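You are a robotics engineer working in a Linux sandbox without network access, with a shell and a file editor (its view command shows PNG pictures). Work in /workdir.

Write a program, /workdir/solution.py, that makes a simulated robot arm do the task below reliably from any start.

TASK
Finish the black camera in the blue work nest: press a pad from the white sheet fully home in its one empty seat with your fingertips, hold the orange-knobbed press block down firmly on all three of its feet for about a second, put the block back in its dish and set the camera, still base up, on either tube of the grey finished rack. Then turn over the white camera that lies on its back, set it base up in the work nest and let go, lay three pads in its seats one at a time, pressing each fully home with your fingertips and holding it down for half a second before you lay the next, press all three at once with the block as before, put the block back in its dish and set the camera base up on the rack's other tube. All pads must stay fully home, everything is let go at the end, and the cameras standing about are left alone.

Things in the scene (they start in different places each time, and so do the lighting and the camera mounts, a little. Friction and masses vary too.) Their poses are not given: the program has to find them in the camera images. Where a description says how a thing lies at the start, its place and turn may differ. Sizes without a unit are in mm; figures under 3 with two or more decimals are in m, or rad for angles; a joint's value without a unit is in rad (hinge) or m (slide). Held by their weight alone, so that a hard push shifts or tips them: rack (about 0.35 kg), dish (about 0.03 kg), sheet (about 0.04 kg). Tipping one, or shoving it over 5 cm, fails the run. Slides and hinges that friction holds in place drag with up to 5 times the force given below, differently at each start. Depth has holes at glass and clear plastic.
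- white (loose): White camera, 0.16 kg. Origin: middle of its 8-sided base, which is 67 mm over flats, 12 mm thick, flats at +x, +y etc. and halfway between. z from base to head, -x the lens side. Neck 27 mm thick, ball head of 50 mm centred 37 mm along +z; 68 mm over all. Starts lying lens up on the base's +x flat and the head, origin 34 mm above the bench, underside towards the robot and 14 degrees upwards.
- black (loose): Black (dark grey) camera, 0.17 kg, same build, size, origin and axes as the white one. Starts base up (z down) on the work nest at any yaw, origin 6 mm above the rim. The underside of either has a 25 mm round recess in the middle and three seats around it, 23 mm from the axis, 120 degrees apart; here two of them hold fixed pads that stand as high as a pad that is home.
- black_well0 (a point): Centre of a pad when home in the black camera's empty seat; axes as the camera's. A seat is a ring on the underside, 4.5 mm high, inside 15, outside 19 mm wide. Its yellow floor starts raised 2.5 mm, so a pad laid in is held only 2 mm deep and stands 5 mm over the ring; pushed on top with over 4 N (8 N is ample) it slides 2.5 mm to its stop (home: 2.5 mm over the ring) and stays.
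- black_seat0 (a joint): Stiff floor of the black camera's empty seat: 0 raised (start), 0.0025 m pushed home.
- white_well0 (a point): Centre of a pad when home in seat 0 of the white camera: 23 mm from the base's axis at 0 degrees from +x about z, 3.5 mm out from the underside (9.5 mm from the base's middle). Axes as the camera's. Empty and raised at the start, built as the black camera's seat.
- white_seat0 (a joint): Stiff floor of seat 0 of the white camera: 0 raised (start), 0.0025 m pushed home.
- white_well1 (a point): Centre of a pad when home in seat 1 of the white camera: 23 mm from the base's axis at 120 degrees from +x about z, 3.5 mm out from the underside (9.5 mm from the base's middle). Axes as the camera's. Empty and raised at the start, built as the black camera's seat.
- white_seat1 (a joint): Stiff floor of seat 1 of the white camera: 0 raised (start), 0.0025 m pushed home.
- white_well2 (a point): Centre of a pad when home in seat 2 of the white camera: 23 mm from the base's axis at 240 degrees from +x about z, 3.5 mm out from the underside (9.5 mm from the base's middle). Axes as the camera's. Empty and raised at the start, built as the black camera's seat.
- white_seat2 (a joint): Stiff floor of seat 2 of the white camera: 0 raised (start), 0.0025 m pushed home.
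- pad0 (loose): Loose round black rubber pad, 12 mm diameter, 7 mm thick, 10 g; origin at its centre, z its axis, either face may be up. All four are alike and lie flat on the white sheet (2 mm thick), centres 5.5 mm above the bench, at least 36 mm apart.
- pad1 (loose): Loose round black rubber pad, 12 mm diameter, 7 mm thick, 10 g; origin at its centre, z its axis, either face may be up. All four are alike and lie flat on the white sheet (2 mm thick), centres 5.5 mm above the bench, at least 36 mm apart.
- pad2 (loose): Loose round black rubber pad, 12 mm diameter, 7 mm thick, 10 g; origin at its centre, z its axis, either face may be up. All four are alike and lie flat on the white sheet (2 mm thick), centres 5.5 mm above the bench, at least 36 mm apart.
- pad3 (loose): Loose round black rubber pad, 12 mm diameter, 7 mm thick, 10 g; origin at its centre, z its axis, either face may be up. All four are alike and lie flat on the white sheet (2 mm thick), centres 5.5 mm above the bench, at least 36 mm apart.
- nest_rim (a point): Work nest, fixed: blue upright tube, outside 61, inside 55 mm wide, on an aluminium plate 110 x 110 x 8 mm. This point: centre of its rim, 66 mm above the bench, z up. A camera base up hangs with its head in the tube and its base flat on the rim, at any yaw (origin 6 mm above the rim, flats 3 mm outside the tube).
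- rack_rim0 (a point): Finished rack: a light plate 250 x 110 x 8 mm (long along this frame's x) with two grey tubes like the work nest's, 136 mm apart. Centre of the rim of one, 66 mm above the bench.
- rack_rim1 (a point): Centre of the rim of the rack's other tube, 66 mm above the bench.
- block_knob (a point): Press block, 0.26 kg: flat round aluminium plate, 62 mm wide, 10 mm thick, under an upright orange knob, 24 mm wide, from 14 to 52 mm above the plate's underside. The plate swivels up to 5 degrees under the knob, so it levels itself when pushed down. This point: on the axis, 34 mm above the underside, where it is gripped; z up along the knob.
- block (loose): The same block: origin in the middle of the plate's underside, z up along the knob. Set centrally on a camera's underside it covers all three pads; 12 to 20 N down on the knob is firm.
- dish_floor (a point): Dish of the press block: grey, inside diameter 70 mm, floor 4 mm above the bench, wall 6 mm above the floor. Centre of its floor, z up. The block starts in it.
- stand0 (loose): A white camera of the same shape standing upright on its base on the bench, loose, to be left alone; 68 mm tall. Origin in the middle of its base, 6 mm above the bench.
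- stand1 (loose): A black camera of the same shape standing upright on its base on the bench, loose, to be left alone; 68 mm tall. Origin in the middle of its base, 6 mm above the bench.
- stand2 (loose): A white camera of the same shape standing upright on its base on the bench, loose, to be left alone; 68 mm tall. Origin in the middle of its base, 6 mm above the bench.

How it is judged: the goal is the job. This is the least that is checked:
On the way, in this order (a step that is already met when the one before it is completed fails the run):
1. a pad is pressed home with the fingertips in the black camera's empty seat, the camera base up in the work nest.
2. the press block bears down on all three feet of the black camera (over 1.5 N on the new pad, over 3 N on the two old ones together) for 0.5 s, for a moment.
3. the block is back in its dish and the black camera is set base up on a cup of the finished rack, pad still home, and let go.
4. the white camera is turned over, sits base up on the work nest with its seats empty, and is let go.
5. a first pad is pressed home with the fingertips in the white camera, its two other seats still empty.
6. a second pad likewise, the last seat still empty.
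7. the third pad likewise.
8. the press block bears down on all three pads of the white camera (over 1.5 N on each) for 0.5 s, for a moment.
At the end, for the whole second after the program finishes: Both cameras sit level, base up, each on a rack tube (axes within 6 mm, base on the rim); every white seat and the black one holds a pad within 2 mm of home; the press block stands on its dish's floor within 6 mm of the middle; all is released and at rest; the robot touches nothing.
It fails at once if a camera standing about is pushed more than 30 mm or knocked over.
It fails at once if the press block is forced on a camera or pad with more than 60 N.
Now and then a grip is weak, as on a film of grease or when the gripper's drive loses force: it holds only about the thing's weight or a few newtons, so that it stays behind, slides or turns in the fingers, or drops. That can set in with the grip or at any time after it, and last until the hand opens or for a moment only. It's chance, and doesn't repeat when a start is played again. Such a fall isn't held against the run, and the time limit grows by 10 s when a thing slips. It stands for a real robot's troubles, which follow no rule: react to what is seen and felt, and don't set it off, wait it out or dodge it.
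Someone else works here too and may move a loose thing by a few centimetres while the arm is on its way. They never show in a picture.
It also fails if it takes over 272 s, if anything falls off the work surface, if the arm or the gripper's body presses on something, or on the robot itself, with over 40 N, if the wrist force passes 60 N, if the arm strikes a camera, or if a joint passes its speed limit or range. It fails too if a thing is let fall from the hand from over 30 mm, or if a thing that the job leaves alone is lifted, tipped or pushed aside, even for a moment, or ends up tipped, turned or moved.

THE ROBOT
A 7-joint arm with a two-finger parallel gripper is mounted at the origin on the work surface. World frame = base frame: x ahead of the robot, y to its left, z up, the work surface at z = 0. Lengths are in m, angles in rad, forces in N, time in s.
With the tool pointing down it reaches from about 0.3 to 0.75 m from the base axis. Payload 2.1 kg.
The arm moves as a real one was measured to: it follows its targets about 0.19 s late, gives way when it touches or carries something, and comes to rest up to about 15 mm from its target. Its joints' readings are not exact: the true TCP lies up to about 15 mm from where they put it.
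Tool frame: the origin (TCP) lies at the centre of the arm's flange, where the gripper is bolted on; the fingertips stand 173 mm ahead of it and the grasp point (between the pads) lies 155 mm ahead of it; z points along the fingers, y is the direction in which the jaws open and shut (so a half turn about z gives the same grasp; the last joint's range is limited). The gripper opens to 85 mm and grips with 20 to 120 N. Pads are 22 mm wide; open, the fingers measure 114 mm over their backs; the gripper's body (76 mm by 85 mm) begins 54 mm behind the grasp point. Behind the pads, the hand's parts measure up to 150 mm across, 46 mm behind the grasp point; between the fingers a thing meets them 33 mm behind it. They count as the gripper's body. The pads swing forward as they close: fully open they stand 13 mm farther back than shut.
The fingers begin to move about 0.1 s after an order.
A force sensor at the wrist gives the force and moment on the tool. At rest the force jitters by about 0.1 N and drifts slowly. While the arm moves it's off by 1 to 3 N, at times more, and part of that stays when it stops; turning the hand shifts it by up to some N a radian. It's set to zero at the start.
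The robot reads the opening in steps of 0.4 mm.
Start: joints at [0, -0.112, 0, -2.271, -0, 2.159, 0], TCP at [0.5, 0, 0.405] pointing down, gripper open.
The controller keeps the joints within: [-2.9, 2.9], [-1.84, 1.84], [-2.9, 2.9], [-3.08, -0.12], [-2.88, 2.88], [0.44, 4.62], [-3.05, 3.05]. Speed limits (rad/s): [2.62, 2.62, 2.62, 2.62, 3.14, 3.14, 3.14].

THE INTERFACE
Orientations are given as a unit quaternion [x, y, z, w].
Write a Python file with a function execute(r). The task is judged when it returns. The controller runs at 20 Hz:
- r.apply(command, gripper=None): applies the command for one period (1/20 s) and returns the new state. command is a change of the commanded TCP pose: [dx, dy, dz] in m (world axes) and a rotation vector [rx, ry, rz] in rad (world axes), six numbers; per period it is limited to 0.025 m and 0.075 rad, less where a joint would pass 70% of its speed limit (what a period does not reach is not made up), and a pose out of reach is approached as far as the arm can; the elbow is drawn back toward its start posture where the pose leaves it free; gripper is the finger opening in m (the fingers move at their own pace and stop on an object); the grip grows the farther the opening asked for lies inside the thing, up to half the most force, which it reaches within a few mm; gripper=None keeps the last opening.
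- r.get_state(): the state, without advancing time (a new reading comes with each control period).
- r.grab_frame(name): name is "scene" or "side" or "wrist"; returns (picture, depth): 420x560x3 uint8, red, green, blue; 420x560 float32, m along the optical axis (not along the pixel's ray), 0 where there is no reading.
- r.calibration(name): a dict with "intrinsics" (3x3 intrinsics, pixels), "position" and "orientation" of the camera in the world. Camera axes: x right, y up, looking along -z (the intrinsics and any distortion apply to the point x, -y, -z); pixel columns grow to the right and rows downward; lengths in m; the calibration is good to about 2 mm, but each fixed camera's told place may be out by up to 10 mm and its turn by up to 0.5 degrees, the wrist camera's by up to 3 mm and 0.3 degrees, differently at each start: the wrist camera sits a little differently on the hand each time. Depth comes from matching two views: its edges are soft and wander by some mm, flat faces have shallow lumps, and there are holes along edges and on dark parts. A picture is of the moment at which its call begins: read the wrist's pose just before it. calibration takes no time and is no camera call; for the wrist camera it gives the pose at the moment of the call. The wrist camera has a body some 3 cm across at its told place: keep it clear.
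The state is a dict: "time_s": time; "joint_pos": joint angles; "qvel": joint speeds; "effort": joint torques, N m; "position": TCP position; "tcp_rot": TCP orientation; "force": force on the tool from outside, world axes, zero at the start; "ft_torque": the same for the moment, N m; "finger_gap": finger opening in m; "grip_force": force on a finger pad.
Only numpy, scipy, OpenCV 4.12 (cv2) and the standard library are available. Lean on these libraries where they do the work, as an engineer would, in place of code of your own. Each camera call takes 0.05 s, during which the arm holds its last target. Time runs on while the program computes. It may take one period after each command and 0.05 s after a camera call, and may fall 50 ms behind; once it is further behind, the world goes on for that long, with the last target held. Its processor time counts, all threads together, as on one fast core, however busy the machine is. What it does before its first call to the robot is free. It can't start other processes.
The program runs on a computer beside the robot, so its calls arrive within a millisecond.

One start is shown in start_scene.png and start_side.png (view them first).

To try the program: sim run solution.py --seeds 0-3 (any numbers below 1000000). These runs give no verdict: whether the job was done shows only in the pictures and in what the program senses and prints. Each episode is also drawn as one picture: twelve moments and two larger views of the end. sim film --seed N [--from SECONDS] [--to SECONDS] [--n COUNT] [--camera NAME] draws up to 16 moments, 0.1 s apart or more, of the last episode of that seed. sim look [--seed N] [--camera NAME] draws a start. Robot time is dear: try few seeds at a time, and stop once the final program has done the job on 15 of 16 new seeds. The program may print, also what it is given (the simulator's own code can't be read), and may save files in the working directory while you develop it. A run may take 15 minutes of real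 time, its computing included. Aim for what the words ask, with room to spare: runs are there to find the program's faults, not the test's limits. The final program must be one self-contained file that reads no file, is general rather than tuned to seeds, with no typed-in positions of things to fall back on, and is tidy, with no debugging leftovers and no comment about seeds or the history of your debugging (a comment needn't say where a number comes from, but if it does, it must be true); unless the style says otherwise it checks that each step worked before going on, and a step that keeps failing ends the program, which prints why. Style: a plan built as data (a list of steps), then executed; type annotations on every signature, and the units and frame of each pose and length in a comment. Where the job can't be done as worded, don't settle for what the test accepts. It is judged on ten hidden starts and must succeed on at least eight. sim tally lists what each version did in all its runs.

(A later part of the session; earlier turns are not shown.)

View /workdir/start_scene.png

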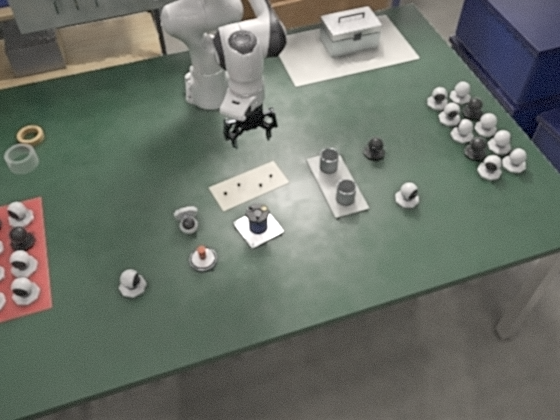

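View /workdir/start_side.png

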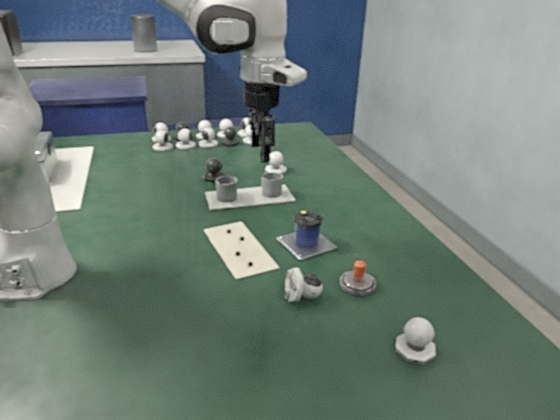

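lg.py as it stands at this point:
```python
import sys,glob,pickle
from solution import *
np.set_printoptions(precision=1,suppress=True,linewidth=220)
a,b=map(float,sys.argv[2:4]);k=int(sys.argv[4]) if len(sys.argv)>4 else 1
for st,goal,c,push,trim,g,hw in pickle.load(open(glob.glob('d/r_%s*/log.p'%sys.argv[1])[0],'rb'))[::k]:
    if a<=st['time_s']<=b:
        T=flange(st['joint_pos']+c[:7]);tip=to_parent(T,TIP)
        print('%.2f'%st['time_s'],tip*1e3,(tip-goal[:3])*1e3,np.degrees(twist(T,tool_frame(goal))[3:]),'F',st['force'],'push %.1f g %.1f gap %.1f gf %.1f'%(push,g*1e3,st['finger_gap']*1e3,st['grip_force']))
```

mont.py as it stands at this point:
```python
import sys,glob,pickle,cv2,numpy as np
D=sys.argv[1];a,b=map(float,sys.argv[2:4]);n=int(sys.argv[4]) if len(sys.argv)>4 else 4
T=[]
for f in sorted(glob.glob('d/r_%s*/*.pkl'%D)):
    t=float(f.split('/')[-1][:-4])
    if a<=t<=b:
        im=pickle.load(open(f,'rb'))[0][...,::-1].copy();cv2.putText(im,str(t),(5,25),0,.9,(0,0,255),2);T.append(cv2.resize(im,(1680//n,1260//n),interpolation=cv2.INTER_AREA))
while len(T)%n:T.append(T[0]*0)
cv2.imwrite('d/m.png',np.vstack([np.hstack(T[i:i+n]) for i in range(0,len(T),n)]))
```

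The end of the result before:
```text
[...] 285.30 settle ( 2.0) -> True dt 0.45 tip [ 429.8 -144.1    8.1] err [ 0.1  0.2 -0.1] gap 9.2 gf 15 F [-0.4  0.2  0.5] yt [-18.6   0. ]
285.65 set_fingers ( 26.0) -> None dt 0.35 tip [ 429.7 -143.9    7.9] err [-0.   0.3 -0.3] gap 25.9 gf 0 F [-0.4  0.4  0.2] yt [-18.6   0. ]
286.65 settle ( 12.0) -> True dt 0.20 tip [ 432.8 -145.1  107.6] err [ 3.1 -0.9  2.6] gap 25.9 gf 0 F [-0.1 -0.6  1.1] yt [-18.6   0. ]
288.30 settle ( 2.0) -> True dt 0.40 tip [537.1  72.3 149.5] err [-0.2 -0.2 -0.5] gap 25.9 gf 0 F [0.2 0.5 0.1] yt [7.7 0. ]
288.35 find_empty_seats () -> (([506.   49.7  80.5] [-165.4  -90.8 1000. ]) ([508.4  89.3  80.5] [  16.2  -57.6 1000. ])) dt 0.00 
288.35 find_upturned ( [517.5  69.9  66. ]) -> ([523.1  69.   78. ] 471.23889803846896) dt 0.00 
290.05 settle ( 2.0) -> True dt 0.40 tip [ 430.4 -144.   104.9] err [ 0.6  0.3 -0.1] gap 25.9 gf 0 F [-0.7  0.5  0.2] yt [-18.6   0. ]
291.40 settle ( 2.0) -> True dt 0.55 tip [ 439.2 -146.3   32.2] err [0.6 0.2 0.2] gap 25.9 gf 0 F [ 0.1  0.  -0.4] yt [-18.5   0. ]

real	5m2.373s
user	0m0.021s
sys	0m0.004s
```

```bash
cd /workdir; cat > crop.py <<'E'
import sys,glob,pickle,cv2,numpy as np
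fs=sorted(glob.glob('d/r_%s*/*.pkl'%sys.argv[1]));ts=np.array([float(f.split('/')[-1][:-4]) for f in fs]);T=[]
for t in sys.argv[2:]:
    i=abs(ts-float(t)).argmin();im=pickle.load(open(fs[i],'rb'))[0][190:330,170:310,::-1]
    im=cv2.resize(((im/255.)**.7*255).astype('uint8'),(420,420),interpolation=cv2.INTER_CUBIC);cv2.putText(im,str(ts[i]),(5,25),0,.9,(0,0,255),2);T.append(im)
while len(T)%4:T.append(T[0]*0)
cv2.imwrite('d/m.png',np.vstack([np.hstack(T[i:i+4]) for i in range(0,len(T),4)]))
E
python3 crop.py 137 22.3 31.2 97.2 105 189.6 200.2 204.7 209.7 220 221.1 238.6 250; python3 lg.py 137 211.8 218.6; cat d/r_*/trace.txt | awk '$1>102&&$1<182' | grep -v " look \|find_pads"| cut -c1-170
```

View /workdir/d/m.png

```text
211.80 [507.2  89.   89.8] [ 0.2 -0.4 -0.1] [-0.1  0.2 -0.1] F [ 0.1  0.5 -0.2] push 0.0 g 9.0 gap 9.2 gf 14.9
211.85 [507.   90.2  89.8] [-0.   0.7 -0.1] [-0.1  0.2  0. ] F [ 0.4  1.3 -0.2] push 0.0 g 9.0 gap 9.2 gf 14.9
211.90 [506.9  90.8  89.8] [-0.1  1.3 -0.1] [-0.2  0.2  0.1] F [0.2 0.9 0. ] push 0.0 g 9.0 gap 9.2 gf 14.9
211.95 [506.9  90.5  89.7] [-0.1  1.  -0.1] [-0.2  0.2  0.1] F [ 0.3  1.  -0.5] push 0.0 g 9.0 gap 9.2 gf 14.9
212.00 [507.   89.5  89.7] [ 0.1  0.  -0.2] [-0.2  0.2 -0. ] F [ 0.7  0.3 -0.2] push 0.0 g 9.0 gap 9.2 gf 14.9
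212.05 [507.3  88.5  89.7] [ 0.3 -0.9 -0.1] [-0.2  0.2 -0.1] F [0.1 0.3 0. ] push 0.0 g 9.0 gap 9.2 gf 14.9
212.10 [507.3  88.1  89.7] [ 0.3 -1.3 -0.1] [-0.2  0.2 -0.2] F [0.  0.2 0. ] push 0.0 g 9.0 gap 9.2 gf 14.9
212.15 [507.3  88.3  89.7] [ 0.3 -1.1 -0.1] [-0.2  0.2 -0.1] F [0.1 0.7 0.1] push 0.0 g 9.0 gap 9.2 gf 14.9
212.20 [507.1  89.1  89.7] [ 0.1 -0.3 -0.2] [-0.2  0.2 -0. ] F [0.2 0.3 0.2] push 0.0 g 9.0 gap 9.2 gf 14.9
212.25 [506.9  90.3  89.7] [-0.   0.8 -0.1] [-0.2  0.2  0.1] F [ 0.3  0.9 -0.2] push 0.0 g 9.0 gap 9.2 gf 14.9
212.30 [506.8  91.1  89.7] [-0.2  1.6 -0.1] [-0.2  0.2  0.2] F [0.1 1.6 0.2] push 0.0 g 9.0 gap 9.2 gf 14.9
212.35 [506.8  90.9  89.7] [-0.2  1.4 -0.1] [-0.2  0.2  0.1] F [ 0.1  1.1 -0.3] push 0.0 g 9.0 gap 9.2 gf 14.9
212.40 [507.   90.   89.7] [-0.   0.5 -0.1] [-0.2  0.2  0. ] F [ 0.3  0.6 -0.3] push 0.0 g 9.0 gap 9.2 gf 14.9
212.45 [507.2  88.7  89.7] [ 0.2 -0.8 -0.1] [-0.2  0.2 -0.1] F [ 0.4  0.4 -0.4] push 0.0 g 9.0 gap 9.2 gf 14.9
212.50 [507.4  87.6  89.7] [ 0.4 -1.9 -0.2] [-0.2  0.2 -0.2] F [ 0.6  0.  -0.4] push 0.0 g 9.0 gap 9.2 gf 14.9
212.55 [507.3  87.6  89.7] [ 0.4 -1.8 -0.2] [-0.2  0.2 -0.2] F [ 0.3 -0.1 -0.5] push 0.0 g 9.0 gap 9.2 gf 14.9
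212.60 [507.2  88.4  89.7] [ 0.2 -1.1 -0.2] [-0.2  0.2 -0.2] F [0.6 0.2 0. ] push 0.0 g 9.0 gap 9.2 gf 14.9
212.65 [507.   89.5  89.7] [ 0.   0.  -0.2] [-0.2  0.2 -0. ] F [ 0.5  0.3 -0.4] push 0.0 g 9.0 gap 9.2 gf 14.9
212.70 [506.9  90.4  89.6] [-0.1  0.9  0.3] [-0.2  0.2  0.1] F [0.4 0.1 0.3] push 0.0 g 9.0 gap 9.2 gf 14.9
212.75 [506.8  90.6  89.7] [-0.1  1.1  0.3] [-0.3  0.2  0.1] F [0.2 0.7 0.3] push 0.0 g 9.0 gap 9.2 gf 14.9
212.80 [506.9  90.1  89.6] [-0.1  0.6  0.3] [-0.3  0.2  0. ] F [0.3 0.7 0.3] push 0.0 g 9.0 gap 9.2 gf 14.9
212.85 [507.   89.1  89.5] [ 0.  -0.3  0.2] [-0.3  0.2 -0.1] F [0.3 0.4 0.4] push 0.0 g 9.0 gap 9.2 gf 14.9
212.90 [507.1  88.3  89.4] [ 0.1 -1.1  0.6] [-0.3  0.2 -0.1] F [0.7 0.2 0.1] push 0.0 g 9.0 gap 9.2 gf 14.9
212.95 [507.1  88.   89.3] [ 0.2 -1.5  0.5] [-0.3  0.2 -0.2] F [ 0.9 -0.  -0.2] push 0.0 g 9.0 gap 9.2 gf 14.9
213.00 [507.3  88.3  89.3] [ 0.3 -1.2  0.5] [-0.3  0.2 -0.1] F [ 0.7  0.3 -0.5] push 0.0 g 9.0 gap 9.2 gf 14.9
213.05 [507.5  89.3  89.1] [ 0.5 -0.2  0.3] [-0.3  0.1 -0. ] F [0.6 0.1 0.4] push 0.0 g 9.0 gap 9.2 gf 14.9
213.10 [507.5  90.2  89. ] [0.5 0.7 0.6] [-0.3  0.1  0.1] F [ 0.6  0.6 -0.2] push 0.0 g 9.0 gap 9.2 gf 14.9
213.15 [507.3  90.6  88.9] [0.3 1.1 0.6] [-0.3  0.1  0.1] F [0.5 0.8 0. ] push 0.0 g 9.0 gap 9.2 gf 14.9
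213.20 [507.3  90.3  88.9] [0.3 0.8 0.5] [-0.3  0.1  0.1] F [ 0.8  1.1 -0. ] push 0.0 g 9.0 gap 9.2 gf 14.9
213.25 [507.4  89.5  88.8] [0.4 0.1 0.5] [-0.3  0.1 -0. ] F [0.6 0.2 0.1] push 0.0 g 9.0 gap 9.2 gf 14.9
213.30 [507.4  88.7  88.7] [ 0.4 -0.7  0.9] [-0.3  0.2 -0.1] F [0.8 0.2 0.2] push 0.0 g 9.0 gap 9.2 gf 14.9
213.35 [507.3  88.3  88.6] [ 0.3 -1.2  0.8] [-0.3  0.2 -0.1] F [ 0.6  0.5 -0.4] push 0.0 g 9.0 gap 9.2 gf 14.9
213.40 [507.2  88.3  88.3] [ 0.2 -1.2  0.5] [-0.3  0.2 -0.1] F [ 0.7  0.1 -0. ] push 0.0 g 9.0 gap 9.2 gf 14.9
213.45 [507.   88.8  88.1] [ 0.  -0.6  0.3] [-0.3  0.2 -0.1] F [ 0.7  0.3 -0.3] push 0.0 g 9.0 gap 9.2 gf 14.9
213.50 [506.8  89.2  87.9] [-0.1 -0.2  0. ] [-0.3  0.3 -0. ] F [ 0.8  0.4 -0.2] push 0.0 g 9.0 gap 9.2 gf 14.9
213.55 [506.7  89.6  87.7] [-0.3  0.1  0.4] [-0.3  0.3 -0. ] F [ 0.9  0.9 -0. ] push 0.0 g 9.0 gap 9.2 gf 14.9
213.60 [506.7  89.6  87.8] [-0.2  0.1  0.9] [-0.3  0.3 -0. ] F [ 1.   0.7 -0. ] push 0.0 g 9.0 gap 9.2 gf 14.9
213.65 [507.   89.5  87.7] [-0.  -0.   1.4] [-0.4  0.2  0. ] F [0.7 0.3 0. ] push 0.0 g 9.0 gap 9.2 gf 14.9
213.70 [507.5  89.3  87.6] [ 0.6 -0.2  1.7] [-0.3  0.1  0. ] F [0.3 0.5 0.1] push 0.0 g 9.0 gap 9.2 gf 14.9
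213.75 [507.7  89.3  87.2] [ 0.7 -0.2  1.9] [-0.3  0.1  0. ] F [1.  1.1 0.2] push 0.0 g 9.0 gap 9.2 gf 14.9
213.80 [507.5  89.   86.6] [ 0.5 -0.5  1.3] [-0.3  0.2 -0. ] F [ 0.3  0.1 -0.1] push 0.0 g 9.0 gap 9.2 gf 14.9
213.85 [507.2  88.8  86. ] [ 0.2 -0.6  0.6] [-0.3  0.2 -0. ] F [ 0.4  0.4 -0.2] push 0.0 g 9.0 gap 9.2 gf 14.9
213.90 [507.2  88.8  85.5] [ 0.3 -0.7  0.1] [-0.3  0.2 -0. ] F [ 0.8  0.4 -0.4] push 0.0 g 9.0 gap 9.2 gf 14.9
213.95 [507.5  89.   85.3] [ 0.6 -0.5 -0. ] [-0.3  0.2 -0. ] F [ 1.1  0.4 -0.2] push 0.0 g 9.0 gap 9.2 gf 14.9
214.00 [507.7  89.2  85.4] [ 0.7 -0.2  0.1] [-0.2  0.1 -0. ] F [0.2 0.5 0.2] push 0.0 g 9.0 gap 9.2 gf 14.9
214.05 [507.6  89.2  85.4] [ 0.6 -0.2  0.1] [-0.2  0.2 -0. ] F [ 0.6  0.5 -0. ] push 0.0 g 9.0 gap 9.2 gf 14.9
214.10 [507.5  89.1  85.4] [ 0.5 -0.3  0. ] [-0.2  0.2 -0. ] F [ 0.9  0.6 -0.4] push 0.0 g 9.0 gap 9.2 gf 14.9
214.15 [507.4  89.   85.2] [ 0.4 -0.4 -0.1] [-0.3  0.2 -0. ] F [0.8 0.8 0.1] push 0.0 g 9.0 gap 9.2 gf 14.9
214.20 [507.3  89.   85.2] [ 0.3 -0.4  0.3] [-0.3  0.2 -0. ] F [0.6 0.8 0.1] push 0.0 g 9.0 gap 9.2 gf 14.9
214.25 [507.2  89.1  85.1] [ 0.2 -0.3  0.8] [-0.3  0.2 -0. ] F [0.5 0.5 0. ] push 0.0 g 9.0 gap 9.2 gf 14.9
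214.30 [507.2  89.3  85.1] [ 0.2 -0.2  1.3] [-0.2  0.2 -0. ] F [ 0.5  0.6 -0. ] push 0.0 g 9.0 gap 9.2 gf 14.9
214.35 [507.2  89.3  85. ] [ 0.3 -0.2  1.1] [-0.2  0.2 -0. ] F [0.6 0.7 0.4] push 0.0 g 9.0 gap 9.2 gf 14.9
214.40 [507.5  89.2  84.7] [ 0.5 -0.2  0.9] [-0.2  0.1 -0.1] F [0.9 0.9 0.3] push 0.0 g 9.0 gap 9.2 gf 14.9
214.45 [507.6  89.3  84.3] [ 0.6 -0.1  0.4] [-0.2  0.1 -0.1] F [0.7 0.7 0.4] push 0.0 g 9.0 gap 9.2 gf 14.9
214.50 [507.3  89.3  83.8] [ 0.3 -0.1 -0. ] [-0.2  0.2 -0.1] F [0.9 0.6 2.1] push 0.0 g 9.0 gap 9.2 gf 15.1
214.55 [507.4  89.4  84. ] [ 0.4 -0.1  0.1] [-0.2  0.2 -0.1] F [1.1 0.5 0.3] push 0.0 g 20.0 gap 9.2 gf 14.9
214.60 [507.4  89.3  84. ] [ 0.4 -0.2  0.2] [-0.2  0.2 -0.1] F [0.3 0.5 0.5] push 0.0 g 20.0 gap 9.2 gf 14.9
214.65 [507.4  89.2  84. ] [ 0.4 -0.3  0.1] [-0.2  0.2 -0.1] F [0.9 0.5 0.4] push 0.0 g 20.0 gap 15.3 gf 0.0
214.70 [507.4  89.2  84. ] [ 0.5 -0.3  0.2] [-0.2  0.2 -0.1] F [0.3 0.6 0.3] push 0.0 g 20.0 gap 19.9 gf 0.0
214.75 [507.4  89.2  84. ] [ 0.4 -0.3  0.2] [-0.2  0.2 -0.1] F [0.8 0.6 0.5] push 0.0 g 20.0 gap 19.9 gf 0.0
214.80 [507.4  89.2  84. ] [ 0.5 -0.3  0.2] [-0.2  0.2 -0.1] F [0.4 0.7 0.5] push 0.0 g 20.0 gap 19.9 gf 0.0
214.85 [507.4  89.2  84. ] [ 0.4 -0.3 -0.9] [-0.2  0.2 -0.1] F [0.7 0.6 0.2] push 0.0 g 20.0 gap 19.9 gf 0.0
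214.90 [507.4  89.2  84. ] [ 0.4 -0.2 -3.4] [-0.2  0.2 -0.1] F [0.5 0.7 0.5] push 0.0 g 20.0 gap 19.9 gf 0.0
214.95 [507.4  89.3  84. ] [ 0.4 -0.2 -6.4] [-0.2  0.2 -0.1] F [0.5 0.8 0. ] push 0.0 g 20.0 gap 19.9 gf 0.0
215.00 [507.4  89.2  84.5] [ 0.4 -0.2 -8.5] [-0.2  0.1 -0.1] F [0.6 0.5 0. ] push 0.0 g 20.0 gap 19.9 gf 0.0
215.05 [507.5  89.2  85.4] [ 0.6 -0.3 -8.6] [-0.2  0.  -0.1] F [1.  0.3 0.2] push 0.0 g 20.0 gap 19.9 gf 0.0
215.10 [507.9  89.1  87. ] [ 0.9 -0.3 -7. ] [-0.2 -0.1 -0.1] F [ 0.9  0.7 -0.1] push 0.0 g 20.0 gap 19.9 gf 0.0
215.15 [508.   89.1  89. ] [ 1.  -0.4 -5. ] [-0.2 -0.2 -0.1] F [1.2 0.6 0.1] push 0.0 g 20.0 gap 19.9 gf 0.0
215.20 [508.   89.1  91. ] [ 1.  -0.4 -3. ] [-0.2 -0.3 -0.1] F [ 0.9  0.3 -0.1] push 0.0 g 20.0 gap 19.9 gf 0.0
215.25 [508.   89.1  92.8] [ 1.  -0.4 -1.2] [-0.2 -0.3 -0.1] F [0.4 0.  0.2] push 0.0 g 20.0 gap 19.9 gf 0.0
215.30 [508.   89.   94.1] [ 1.  -0.4  0.1] [-0.2 -0.4 -0.1] F [ 0.2 -0.1  0.6] push 0.0 g 20.0 gap 19.9 gf 0.0
215.35 [508.1  89.2  94.6] [ 1.1 -0.3  0.6] [-0.2 -0.5 -0.1] F [0.  0.2 1.1] push 0.0 g 20.0 gap 19.9 gf 0.0
215.40 [508.2  89.2  94.4] [ 1.2 -0.2  0.4] [-0.2 -0.5 -0.1] F [0.1 0.1 0.1] push 0.0 g 20.0 gap 19.9 gf 0.0
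215.45 [508.   89.2  94.1] [ 1.1 -0.3  0.1] [-0.2 -0.5 -0.1] F [ 0.8  0.2 -0. ] push 0.0 g 0.0 gap 19.9 gf 0.0
215.50 [507.8  89.2  93.9] [ 0.8 -0.3 -0.1] [-0.2 -0.5 -0.1] F [ 0.3  0.6 -0. ] push 0.0 g 0.0 gap 19.9 gf 0.0
215.55 [507.8  89.1  93.9] [ 0.8 -0.3 -0.1] [-0.2 -0.5 -0.1] F [0.7 0.  0.2] push 0.0 g 0.0 gap 14.2 gf 0.0
215.60 [507.8  89.2  93.9] [ 0.8 -0.3 -0.1] [-0.2 -0.5 -0. ] F [ 0.5  0.4 -0.4] push 0.0 g 0.0 gap 6.7 gf 0.0
215.65 [507.8  89.2  93.9] [ 0.8 -0.3 -0.1] [-0.2 -0.5 -0. ] F [ 0.6  0.3 -0. ] push 0.0 g 0.0 gap 0.4 gf 0.0
215.70 [507.7  89.2  93.9] [ 0.7 -0.2 -0.1] [-0.2 -0.5 -0. ] F [0.5 0.6 0.4] push 0.0 g 0.0 gap 0.0 gf 0.0
215.75 [507.7  89.3  93.9] [ 0.8 -0.2 -0.1] [-0.2 -0.5 -0. ] F [0.  0.4 0. ] push 0.0 g 0.0 gap 0.0 gf 0.0
215.80 [507.7  89.3  93.9] [ 0.8 -0.1  0.8] [-0.2 -0.5 -0. ] F [ 0.3  0.2 -0.1] push 0.0 g 0.0 gap 0.0 gf 0.0
215.85 [507.7  89.4  93.9] [ 0.9 -0.1  2.5] [-0.2 -0.5 -0. ] F [0.5 0.1 0.3] push 0.0 g 0.0 gap 0.0 gf 0.0
215.90 [507.6  89.4  93.8] [ 0.8 -0.1  3.3] [-0.2 -0.4 -0. ] F [0.6 0.5 0.4] push 0.0 g 0.0 gap 0.0 gf 0.0
215.95 [507.4  89.6  93.3] [0.5 0.1 2.8] [-0.2 -0.4 -0. ] F [0.6 0.3 0.5] push 0.0 g 0.0 gap 0.0 gf 0.0
216.00 [507.   89.6  92.4] [0.2 0.1 1.9] [-0.1 -0.3 -0.1] F [0.9 0.1 0.1] push 0.0 g 0.0 gap 0.0 gf 0.0
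216.05 [506.8  89.4  91.5] [-0.1 -0.1  1. ] [-0.2 -0.2 -0.1] F [0.5 0.4 0. ] push 0.0 g 0.0 gap 0.0 gf 0.0
216.10 [506.6  89.1  90.6] [-0.3 -0.4  0.1] [-0.2 -0.1 -0.1] F [ 0.3  0.1 -0.1] push 0.0 g 0.0 gap 0.0 gf 0.0
216.15 [506.5  89.   90. ] [-0.3 -0.5 -0.5] [-0.2 -0.  -0.1] F [ 0.3  0.3 -0.4] push 0.0 g 0.0 gap 0.0 gf 0.0
216.20 [506.5  89.   89.9] [-0.3 -0.4 -0.6] [-0.2 -0.  -0.1] F [1.  0.9 0.3] push 0.0 g 0.0 gap 0.0 gf 0.0
216.25 [506.6  89.1  90.2] [-0.2 -0.4 -0.3] [-0.2 -0.1 -0.1] F [0.3 0.7 0.1] push 0.0 g 0.0 gap 0.0 gf 0.0
216.30 [506.7  89.1  90.4] [-0.1 -0.4 -0.1] [-0.2 -0.1 -0.1] F [0.1 0.7 0.3] push 0.0 g 0.0 gap 0.0 gf 0.0
216.35 [506.7  89.1  90.4] [-0.1 -0.3 -0.1] [-0.2 -0.1 -0.1] F [ 0.   0.8 -0.2] push 0.0 g 0.0 gap 0.0 gf 0.0
216.40 [506.7  89.1  90.3] [-0.2 -0.4 -0.2] [-0.2 -0.1 -0.1] F [0.2 0.4 0.1] push 0.0 g 0.0 gap 0.0 gf 0.0
216.45 [506.7  89.1  90.4] [-0.1 -0.3 -0.1] [-0.2 -0.1 -0.1] F [0.  0.7 0.2] push 0.0 g 0.0 gap 0.0 gf 0.0
216.50 [506.7  89.2  90.3] [-0.2 -0.3  0.3] [-0.2 -0.1 -0.1] F [-0.   0.6  0. ] push 0.0 g 0.0 gap 0.0 gf 0.0
216.55 [506.7  89.2  90.3] [-0.2 -0.3  0.8] [-0.2 -0.1 -0.1] F [0.3 0.5 0.2] push 0.0 g 0.0 gap 0.0 gf 0.0
216.60 [506.7  89.2  90.3] [-0.2 -0.3  1.3] [-0.2 -0.1 -0.1] F [0.1 0.6 0.5] push 0.0 g 0.0 gap 0.0 gf 0.0
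216.65 [506.8  89.2  90.1] [-0.  -0.3  1.6] [-0.2 -0.  -0.1] F [0.1 0.5 0.4] push 0.0 g 0.0 gap 0.0 gf 0.0
216.70 [506.8  89.2  89.7] [-0.  -0.3  1.7] [-0.2 -0.  -0.1] F [0.4 0.7 0.7] push 0.0 g 0.0 gap 0.0 gf 0.0
216.75 [506.9  89.2  89.3] [ 0.1 -0.3  1.8] [-0.2  0.  -0.1] F [0.3 0.6 0.1] push 0.0 g 0.0 gap 0.0 gf 0.0
216.80 [506.9  89.1  88.7] [ 0.1 -0.3  1.7] [-0.2  0.1 -0.1] F [0.3 0.7 0. ] push 0.0 g 0.0 gap 0.0 gf 0.0
216.85 [506.9  89.2  88. ] [ 0.1 -0.3  1.5] [-0.2  0.1 -0.1] F [ 0.2  0.6 -0.1] push 0.0 g 0.0 gap 0.0 gf 0.0
216.90 [506.9  89.2  87.4] [ 0.1 -0.2  1.4] [-0.2  0.2 -0.1] F [-0.2  0.5  4. ] push 0.0 g 0.0 gap 0.0 gf 2.5
216.95 [507.4  89.3  87.6] [ 0.6 -0.2  0.2] [-0.2  0.2 -0.1] F [0.6 0.3 0.4] push 1.2 g 0.0 gap 0.0 gf 0.0
217.00 [507.5  89.3  87.5] [ 0.7 -0.2 -0.1] [-0.2  0.1 -0.1] F [0.6 0.6 1.8] push 2.4 g 0.0 gap 0.0 gf 0.9
217.05 [507.5  89.3  87.5] [ 0.7 -0.1  0. ] [-0.2  0.1 -0.1] F [0.6 0.5 1.6] push 3.6 g 0.0 gap 0.0 gf 0.7
217.10 [507.5  89.3  87.5] [ 0.7 -0.1 -0. ] [-0.2  0.1 -0.1] F [0.4 0.4 1.6] push 4.8 g 0.0 gap 0.0 gf 0.6
217.15 [507.4  89.3  87.4] [ 0.6 -0.2 -0.1] [-0.2  0.1 -0.1] F [1.1 0.4 2.4] push 6.0 g 0.0 gap 0.0 gf 1.2
217.20 [507.4  89.3  87.4] [ 0.6 -0.2 -0. ] [-0.2  0.1 -0.1] F [0.9 0.8 3.2] push 7.2 g 0.0 gap 0.0 gf 1.6
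217.25 [507.3  89.3  87.3] [ 0.5 -0.2 -0.1] [-0.2  0.2 -0.1] F [1.4 0.5 4.7] push 8.4 g 0.0 gap 0.0 gf 2.2
217.30 [507.3  89.3  87.3] [ 0.5 -0.2 -0. ] [-0.2  0.2 -0.1] F [0.9 0.5 5.6] push 9.6 g 0.0 gap 0.0 gf 2.8
217.35 [507.3  89.3  87.2] [ 0.4 -0.2 -0.1] [-0.2  0.2 -0.1] F [1.1 0.7 6.9] push 10.7 g 0.0 gap 0.0 gf 3.4
217.40 [507.3  89.2  87.1] [ 0.4 -0.2 -0. ] [-0.2  0.2 -0.1] F [0.8 0.7 7.9] push 11.6 g 0.0 gap 0.0 gf 4.0
217.45 [507.2  89.3  87.1] [ 0.4 -0.2 -0. ] [-0.2  0.2 -0.1] F [1.  0.5 9. ] push 12.2 g 0.0 gap 0.0 gf 4.5
217.50 [507.2  89.3  87.1] [ 0.4 -0.2 -0. ] [-0.3  0.2 -0.1] F [ 1.   0.5 10.2] push 12.7 g 0.0 gap 0.0 gf 5.0
217.55 [507.2  89.3  87. ] [ 0.4 -0.2 -0. ] [-0.3  0.2 -0.1] F [ 1.3  0.6 10.7] push 12.9 g 0.0 gap 0.0 gf 5.2
217.60 [507.2  89.3  87. ] [ 0.4 -0.2 -0. ] [-0.3  0.2 -0.1] F [ 1.   0.5 10.6] push 12.9 g 0.0 gap 0.0 gf 5.4
217.65 [507.2  89.3  87. ] [ 0.3 -0.2 -0. ] [-0.3  0.2 -0.1] F [ 1.2  0.2 11.2] push 12.9 g 0.0 gap 0.0 gf 5.5
217.70 [507.2  89.3  87. ] [ 0.3 -0.2 -0. ] [-0.3  0.2 -0.1] F [ 1.2  0.2 11.1] push 12.7 g 0.0 gap 0.0 gf 5.5
217.75 [507.2  89.3  87. ] [ 0.3 -0.2 -0. ] [-0.3  0.2 -0.1] F [ 0.9  0.5 11.1] push 12.6 g 0.0 gap 0.0 gf 5.5
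217.80 [507.2  89.3  87. ] [ 0.3 -0.2  0. ] [-0.3  0.2 -0.1] F [ 1.   0.6 11.1] push 12.4 g 0.0 gap 0.0 gf 5.5
217.85 [507.2  89.3  87. ] [ 0.4 -0.2  0. ] [-0.3  0.2 -0.1] F [ 1.2  0.5 11.3] push 12.2 g 0.0 gap 0.0 gf 5.5
217.90 [507.2  89.3  87. ] [ 0.4 -0.2  0. ] [-0.3  0.2 -0.1] F [ 1.   0.4 11.2] push 12.0 g 0.0 gap 0.0 gf 5.5
217.95 [507.2  89.3  87. ] [ 0.3 -0.2 -0. ] [-0.3  0.2 -0.1] F [ 1.   0.3 11.3] push 11.8 g 0.0 gap 0.0 gf 5.5
218.00 [507.2  89.2  87. ] [ 0.3 -0.2  0. ] [-0.3  0.2 -0.1] F [ 1.1  0.3 10.9] push 11.5 g 0.0 gap 0.0 gf 5.5
218.05 [507.2  89.3  87. ] [ 0.3 -0.2 -0. ] [-0.3  0.2 -0.1] F [ 1.1  0.6 11.1] push 11.4 g 0.0 gap 0.0 gf 5.5
218.10 [507.2  89.3  87. ] [ 0.4 -0.2  0. ] [-0.3  0.2 -0.1] F [ 1.2  0.6 11.4] push 11.2 g 0.0 gap 0.0 gf 5.5
218.15 [507.2  89.3  87. ] [ 0.3 -0.2 -0. ] [-0.3  0.2 -0.1] F [ 1.2  0.4 11.3] push 10.9 g 0.0 gap 0.0 gf 5.5
218.20 [507.2  89.3  87. ] [ 0.3 -0.2  0. ] [-0.3  0.2 -0.1] F [ 1.2  0.5 11.2] push 10.7 g 0.0 gap 0.0 gf 5.5
218.25 [507.2  89.2  87. ] [ 0.4 -0.2 -0. ] [-0.3  0.2 -0.1] F [ 1.   0.6 11.3] push 10.5 g 0.0 gap 0.0 gf 5.5
218.30 [507.2  89.3  87. ] [ 0.3 -0.2  0. ] [-0.3  0.2 -0.1] F [ 1.   0.5 11.1] push 10.2 g 0.0 gap 0.0 gf 5.5
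218.35 [507.2  89.3  87. ] [ 0. -0. -0.] [-0.3  0.2 -0.1] F [ 0.8  0.4 11.1] push 7.7 g 0.0 gap 0.0 gf 5.5
218.40 [507.2  89.3  87. ] [ 0. -0.  0.] [-0.3  0.2 -0.1] F [ 0.9  0.5 11.2] push 5.1 g 0.0 gap 0.0 gf 5.5
218.45 [507.4  89.3  87.1] [ 0.2 -0.   0.1] [-0.3  0.2 -0.1] F [0.3 0.4 8.8] push 2.6 g 0.0 gap 0.0 gf 4.4
218.50 [507.4  89.3  87.2] [0.2 0.  0.2] [-0.3  0.2 -0.1] F [0.1 0.4 6.9] push 0.0 g 0.0 gap 0.0 gf 3.3
218.55 [507.5  89.3  87.4] [ 0.3 -0.  -0.6] [-0.3  0.1 -0.1] F [0.1 0.8 4. ] push 0.0 g 0.0 gap 0.0 gf 2.0
218.60 [507.6  89.3  87.5] [ 0.4  0.  -3. ] [-0.3  0.1 -0.1] F [0.  0.5 1.7] push 0.0 g 0.0 gap 0.0 gf 0.8
103.40 press ( 10000.0 800.0 73.0) -> 85.98511616961527 dt 2.40 tip [538.4  65.   86.2] err [0.3 0.1 0.2] gap 0.0 gf 4 F [0.4 0.3 7.3] yt [7.3 0. ]
103.85 settle ( 12.0) -> True dt 0.10 tip [538.9  64.4  98.6] err [ 0.8 -0.4 -6.4] gap 0.0 gf 0 F [ 0.3  1.  -0.1] yt [7.3 0. ]
104.90 settle ( 2.0) -> True dt 0.50 tip [539.2  68.7 149.8] err [ 0.4 -0.4 -0.2] gap 0.0 gf 0 F [ 0.4  0.2 -0. ] yt [7.3 0. ]
104.95 find_empty_seats () -> () dt 0.00 
104.95 find_upturned ( [519.   66.6  66. ]) -> ([520.1  69.   78. ] 558.5053606381855) dt 0.00 
105.15 settle ( 2.0) -> True dt 0.10 tip [539.2  68.7 149.8] err [ 0.3 -0.4 -0.2] gap 0.0 gf 0 F [-0.   0.2  0. ] yt [7.3 0. ]
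105.20 find_empty_seats () -> () dt 0.00 
105.20 find_upturned ( [519.   66.6  66. ]) -> ([519.2  69.1  78. ] 610.8652381980153) dt 0.00 
106.85 settle ( 2.0) -> True dt 0.40 tip [ 640.1 -136.7  104.5] err [-1.   0.4 -0.5] gap 0.0 gf 0 F [-0.8  0.2  0.6] yt [-12.1   0. ]
106.90 find_knob () -> [ 630.5 -129.9   55.9] dt 0.00 
107.70 settle ( 12.0) -> True dt 0.10 tip [ 639.7 -135.3  104.6] err [ 0.3 -1.  -0.4] gap 60.0 gf 0 F [-0.3 -0.2  0. ] yt [-26.6   0. ]
108.55 settle ( 2.0) -> True dt 0.45 tip [ 639.9 -134.6   80.3] err [ 0.4 -0.2 -0.6] gap 60.0 gf 0 F [-0.9  0.3  0.3] yt [-26.6   0. ]
108.60 find_knob () -> [ 630.5 -128.8   55.7] dt 0.00 
109.30 settle ( 4.0) -> True dt 0.30 tip [ 630.3 -128.7   63.3] err [-0.2  0.1 -0.5] gap 60.0 gf 0 F [-0.7 -0.7  0.4] yt [-26.6   0. ]
110.45 settle ( 1.5) -> True dt 0.50 tip [ 630.6 -128.5   20.7] err [ 0.2  0.3 -0.1] gap 60.0 gf 0 F [-0.5 -0.1  0. ] yt [-26.6   0. ]
110.95 set_fingers ( 14.0) -> None dt 0.50 tip [ 630.7 -129.    20.9] err [ 0.2 -0.2  0.2] gap 22.7 gf 59 F [-0.4 -0.1 -0.5] yt [-26.6   0. ]
111.95 settle ( 12.0) -> True dt 0.20 tip [ 633.2 -129.5  130.1] err [ 2.5 -0.5  5.1] gap 22.7 gf 59 F [ 0.2 -0.3 -1.1] yt [-26.6   0. ]
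113.40 settle ( 3.0) -> True dt 0.25 tip [520.2  70.4 122.3] err [0.7 1.2 0.1] gap 22.4 gf 61 F [ 0.3  0.5 -2.6] yt [7.6 0. ]
116.15 settle ( 1.0) -> False dt 2.25 tip [521.1  68.4 109.9] err [ 1.7 -0.7  3.7] gap 22.4 gf 62 F [-0.7 -1.   6.7] yt [7.6 0. ]
122.35 settle ( 12.0) -> True dt 0.10 tip [518.1  68.7 117.1] err [-1.7  0.2 -7.9] gap 22.4 gf 61 F [ 0.3 -0.2 -2.2] yt [7.6 0. ]
122.60 settle ( 3.0) -> True dt 0.10 tip [519.1  69.1 122. ] err [-0.4  0.  -0.2] gap 22.4 gf 61 F [ 0.2  0.3 -2.3] yt [7.6 0. ]
125.35 settle ( 1.0) -> False dt 2.25 tip [519.7  69.4 109.6] err [0.3 0.3 3.4] gap 22.4 gf 61 F [-1.2  0.7  4.4] yt [7.6 0. ]
128.20 press ( 18550.0 1200.0 90.17359980700657) -> 108.67781127036272 dt 2.85 tip [519.4  69.4 109.2] err [0.3 0.1 0.5] gap 22.4 gf 62 F [-0.3  0.6 10.9] yt [7.6 0. ]
128.95 settle ( 5.0) -> True dt 0.35 tip [519.6  68.5 132.2] err [ 0.2 -0.6 -1.4] gap 22.4 gf 61 F [ 0.1  0.4 -2. ] yt [7.6 0. ]
130.95 settle ( 2.0) -> True dt 0.50 tip [ 683.8 -145.9  129.3] err [-1.2  0.6 -0.7] gap 22.4 gf 61 F [-0.4  0.2 -2.2] yt [-12.1   0. ]
131.00 find_dish ( [ 631.3 -135.     4. ]) -> [ 632.8 -130.3    4. ] dt 0.00 
131.90 settle ( 12.0) -> True dt 0.25 tip [ 633.8 -130.3  128.3] err [ 0.7  0.1 -1.7] gap 22.4 gf 61 F [-1.1  0.1 -2.6] yt [-11.6   0. ]
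133.25 settle ( 1.5) -> True dt 0.55 tip [ 633.2 -130.4   34.8] err [ 0.1 -0.1 -0.4] gap 22.4 gf 61 F [ 0.2 -0.5 -1.7] yt [-11.6   0. ]
135.95 settle ( 1.5) -> False dt 2.25 tip [ 635.  -130.7   28.5] err [ 1.9 -0.4  4.3] gap 22.4 gf 61 F [-0.6 -0.3  2.6] yt [-11.6   0. ]
137.25 press ( 4050.0 100.0 9.17359980700656) -> 28.341215300489996 dt 1.30 tip [ 633.2 -130.4   28.4] err [ 0.1 -0.   0.1] gap 22.4 gf 61 F [ 0.3 -0.2  3.6] yt [-11.6   
137.70 set_fingers ( 50.0) -> None dt 0.45 tip [ 632.4 -129.5   27.8] err [-0.7  0.8 -0.6] gap 50.1 gf 0 F [-0.4  0.2  0.5] yt [-11.6   0. ]
138.60 settle ( 12.0) -> True dt 0.20 tip [ 633.7 -129.   107. ] err [0.6 1.3 2. ] gap 50.1 gf 0 F [-0.3 -0.1  1.4] yt [-11.6   0. ]
139.55 settle ( 2.0) -> True dt 0.70 tip [ 641.5 -131.5  103.9] err [-1.1  0.8 -1.1] gap 50.1 gf 0 F [-0.2  0.2  0.1] yt [-11.6   0. ]
139.60 find_knob () -> [ 632.7 -129.4   55.8] dt 0.00 
141.30 settle ( 2.0) -> True dt 0.45 tip [538.6  71.5 149. ] err [-0.4 -0.2 -1. ] gap 50.1 gf 0 F [0.2 0.5 0.2] yt [7.6 0. ]
141.35 find_empty_seats () -> () dt 0.00 
141.35 find_upturned ( [519.2  69.1  66. ]) -> ([517.2  70.6  78. ] 610.8652381980153) dt 0.00 
142.50 settle ( 3.0) -> True dt 0.40 tip [517.3  70.2  85.7] err [ 0.1 -0.3 -0.7] gap 84.8 gf 0 F [-0.3  0.2  0.2] yt [-10.   0.]
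143.50 settle ( 1.0) -> True dt 0.40 tip [516.9  70.5  55.9] err [-0.3 -0.  -0.4] gap 84.8 gf 0 F [-0.2  0.  -0.4] yt [-10.   0.]
143.90 set_fingers ( 57.0) -> None dt 0.40 tip [517.2  70.4  57.2] err [ 0.1 -0.2  0.9] gap 65.3 gf 66 F [ 0.1  0.2 -1.8] yt [-10.   0.]
145.70 settle ( 12.0) -> True dt 0.20 tip [518.4  70.  156. ] err [ 1.2 -0.4  1. ] gap 65.0 gf 67 F [ 0.1 -0.   0.1] yt [-10.   0.]
147.55 settle ( 2.0) -> True dt 0.60 tip [553.2 325.2 154.6] err [-0.2  0.  -0.4] gap 65.0 gf 67 F [ 0.5  1.1 -0.9] yt [30.4  0. ]
147.60 find_tube (.. [506.  297.3  66. ] 60.0) -> [501.4 300.1  66. ] dt 0.00 
147.70 find_held_camera () -> ([ -1.6   0.  161. ] 16.131969592122786) dt 0.00 
149.05 settle ( 2.0) -> True dt 0.65 tip [503.  300.6 134.1] err [ 0.  -0.4 -0.9] gap 65.0 gf 67 F [ 1.   1.2 -1.7] yt [30.9  0.9]
149.10 find_held_camera () -> ([ -1.6   0.  161. ] 16.38940326160682) dt 0.00 
150.10 settle ( 1.5) -> True dt 0.55 tip [503.2 301.  110. ] err [0.2 0.  0. ] gap 65.0 gf 67 F [ 0.7  1.3 -1.4] yt [30.9  0.9]
151.40 settle ( 3.0) -> True dt 0.15 tip [502.7 300.3  63.8] err [-0.2 -0.7 -0.2] gap 65.0 gf 67 F [ 1.4  1.  -1.9] yt [30.9  0.9]
153.20 press ( 3600.0 100.0 48.00795146411624) -> 59.728034781656056 dt 1.80 tip [503.6 300.8  59.8] err [0. 0. 0.] gap 65.0 gf 67 F [0.6 1.5 1.6] yt [30.9  0.9]
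153.60 set_fingers ( 85.0) -> None dt 0.40 tip [504.1 300.1  59.8] err [ 0.5 -0.7  0. ] gap 84.8 gf 0 F [0.6 1.  0.3] yt [30.9  0.9]
154.70 settle ( 5.0) -> True dt 0.20 tip [504.8 300.4 121. ] err [ 1.7 -0.1  1.3] gap 84.8 gf 0 F [0.5 1.2 0.7] yt [30.9  0.9]
155.90 settle ( 2.0) -> True dt 0.35 tip [518.8 309.3 149.3] err [ 0.2 -1.1 -0.7] gap 84.8 gf 0 F [ 0.2  1.2 -0.1] yt [30.9  0. ]
155.95 find_upturned ( [501.4 300.1  66. ]) -> ([503.7 301.1  78. ] 523.5987755982989) dt 0.00 
157.65 settle ( 2.0) -> True dt 0.45 tip [559.   74.4 150. ] err [ 0.2  0.1 -0. ] gap 84.8 gf 0 F [0.7 0.6 0.6] yt [7.6 0. ]
157.70 find_tube (.. [519.2  69.1  66. ] 15.0) -> [517.5  69.9  66. ] dt 0.00 
160.10 settle ( 2.0) -> True dt 0.65 tip [ 519.9 -311.6  149.5] err [-0.2 -0.6 -0.5] gap 84.8 gf 0 F [-0.8 -0.6 -0.1] yt [-30.9   0. ]
160.15 find_lying ((.. ..)) -> [ 503.3 -296.    34.  5697.8] dt 0.00 
161.90 settle ( 12.0) -> True dt 0.10 tip [ 477.8 -277.4  103.4] err [ 0.1  1.6 -1.6] gap 84.8 gf 0 F [-3.2  0.7  0.1] yt [-33.5  30. ]
162.75 settle ( 2.0) -> True dt 0.50 tip [ 478.1 -279.3   87.4] err [ 0.3 -0.2  0.3] gap 84.8 gf 0 F [-1.2 -0.7  0.6] yt [-33.5  30. ]
162.80 find_lying ((.. ..)) -> [ 502.9 -296.3   34.  5697.9] dt 0.00 
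163.85 settle ( 3.0) -> True dt 0.50 tip [ 492.6 -289.    57.1] err [0.7 0.1 0.3] gap 84.8 gf 0 F [-1.5  0.2  1.2] yt [-33.5  30. ]
165.20 settle ( 1.5) -> True dt 0.55 tip [ 509.  -299.6   22.1] err [ 0.4  0.5 -0.1] gap 84.8 gf 0 F [-1.7  0.2  0.5] yt [-33.5  30. ]
165.60 set_fingers ( 57.0) -> None dt 0.40 tip [ 509.1 -300.2   22.7] err [ 0.5 -0.1  0.5] gap 65.3 gf 69 F [-1.9  0.1  0.3] yt [-33.5  30. ]
166.90 settle ( 12.0) -> True dt 0.20 tip [ 511.4 -298.7  167. ] err [2.3 1.5 2. ] gap 65.3 gf 69 F [-2.4  0.9 -1. ] yt [-33.5  30. ]
170.10 settle ( 4.0) -> True dt 0.15 tip [512.2  77.9 155.8] err [-0.8 -0.6 -1.7] gap 65.3 gf 69 F [-1.6 -1.  -3. ] yt [-62.3 -46. ]
170.15 find_held_camera () -> ([ -0.4   0.  161.1] -808.142602545564) dt 0.00 
171.10 settle ( 2.0) -> True dt 0.55 tip [514.4  77.3 137. ] err [ 0.7  0.  -1.4] gap 65.3 gf 69 F [-1.1 -0.4 -3.3] yt [-62.3 -46.3]
171.15 find_held_camera () -> ([ -0.6   0.  161.2] -807.8553820081868) dt 0.00 
172.15 settle ( 1.5) -> True dt 0.55 tip [514.5  77.  112.5] err [ 0.7 -0.  -0.9] gap 65.3 gf 69 F [-1.3 -0.8 -2.8] yt [-62.3 -46.3]
173.50 settle ( 3.0) -> True dt 0.15 tip [513.   77.5  66.2] err [-0.7  0.4 -1.2] gap 65.3 gf 69 F [-1.9 -0.5 -3. ] yt [-62.3 -46.3]
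175.30 press ( 3600.0 100.0 51.38257612190092) -> 63.49786939585529 dt 1.80 tip [514.1  77.4  63.6] err [0.  0.  0.1] gap 65.3 gf 69 F [-1.9 -0.3 -3.3] yt [-62.3 -46.3]
175.70 set_fingers ( 85.0) -> None dt 0.40 tip [514.5  78.5  64.7] err [0.4 1.2 1.2] gap 84.8 gf 0 F [-1.3  0.1 -1.4] yt [-62.3 -46.3]
176.70 settle ( 5.0) -> True dt 0.15 tip [525.1  57.3 113.9] err [ 1.  -0.9 -0.4] gap 84.8 gf 0 F [-1.2 -0.6 -0.8] yt [-62.3 -46.3]
181.65 settle ( 2.0) -> True dt 2.25 tip [537.6  71.  149.8] err [ 0.3 -1.5 -0.2] gap 84.8 gf 0 F [0.8 0.1 0.7] yt [7.7 0. ]
181.70 find_empty_seats () -> (([506.   49.5  80.5] [-158.6  -89.2 1000. ]) ([507.3  89.2  80.5] [  23.4  -59.  1000. ]) ([541.   68.1  80.5] [ -90.    73.1 1000. ])) dt 
181.70 find_upturned ( [517.5  69.9  66. ]) -> ([518.6  68.7  78. ] 506.1454830783556) dt 0.00
```

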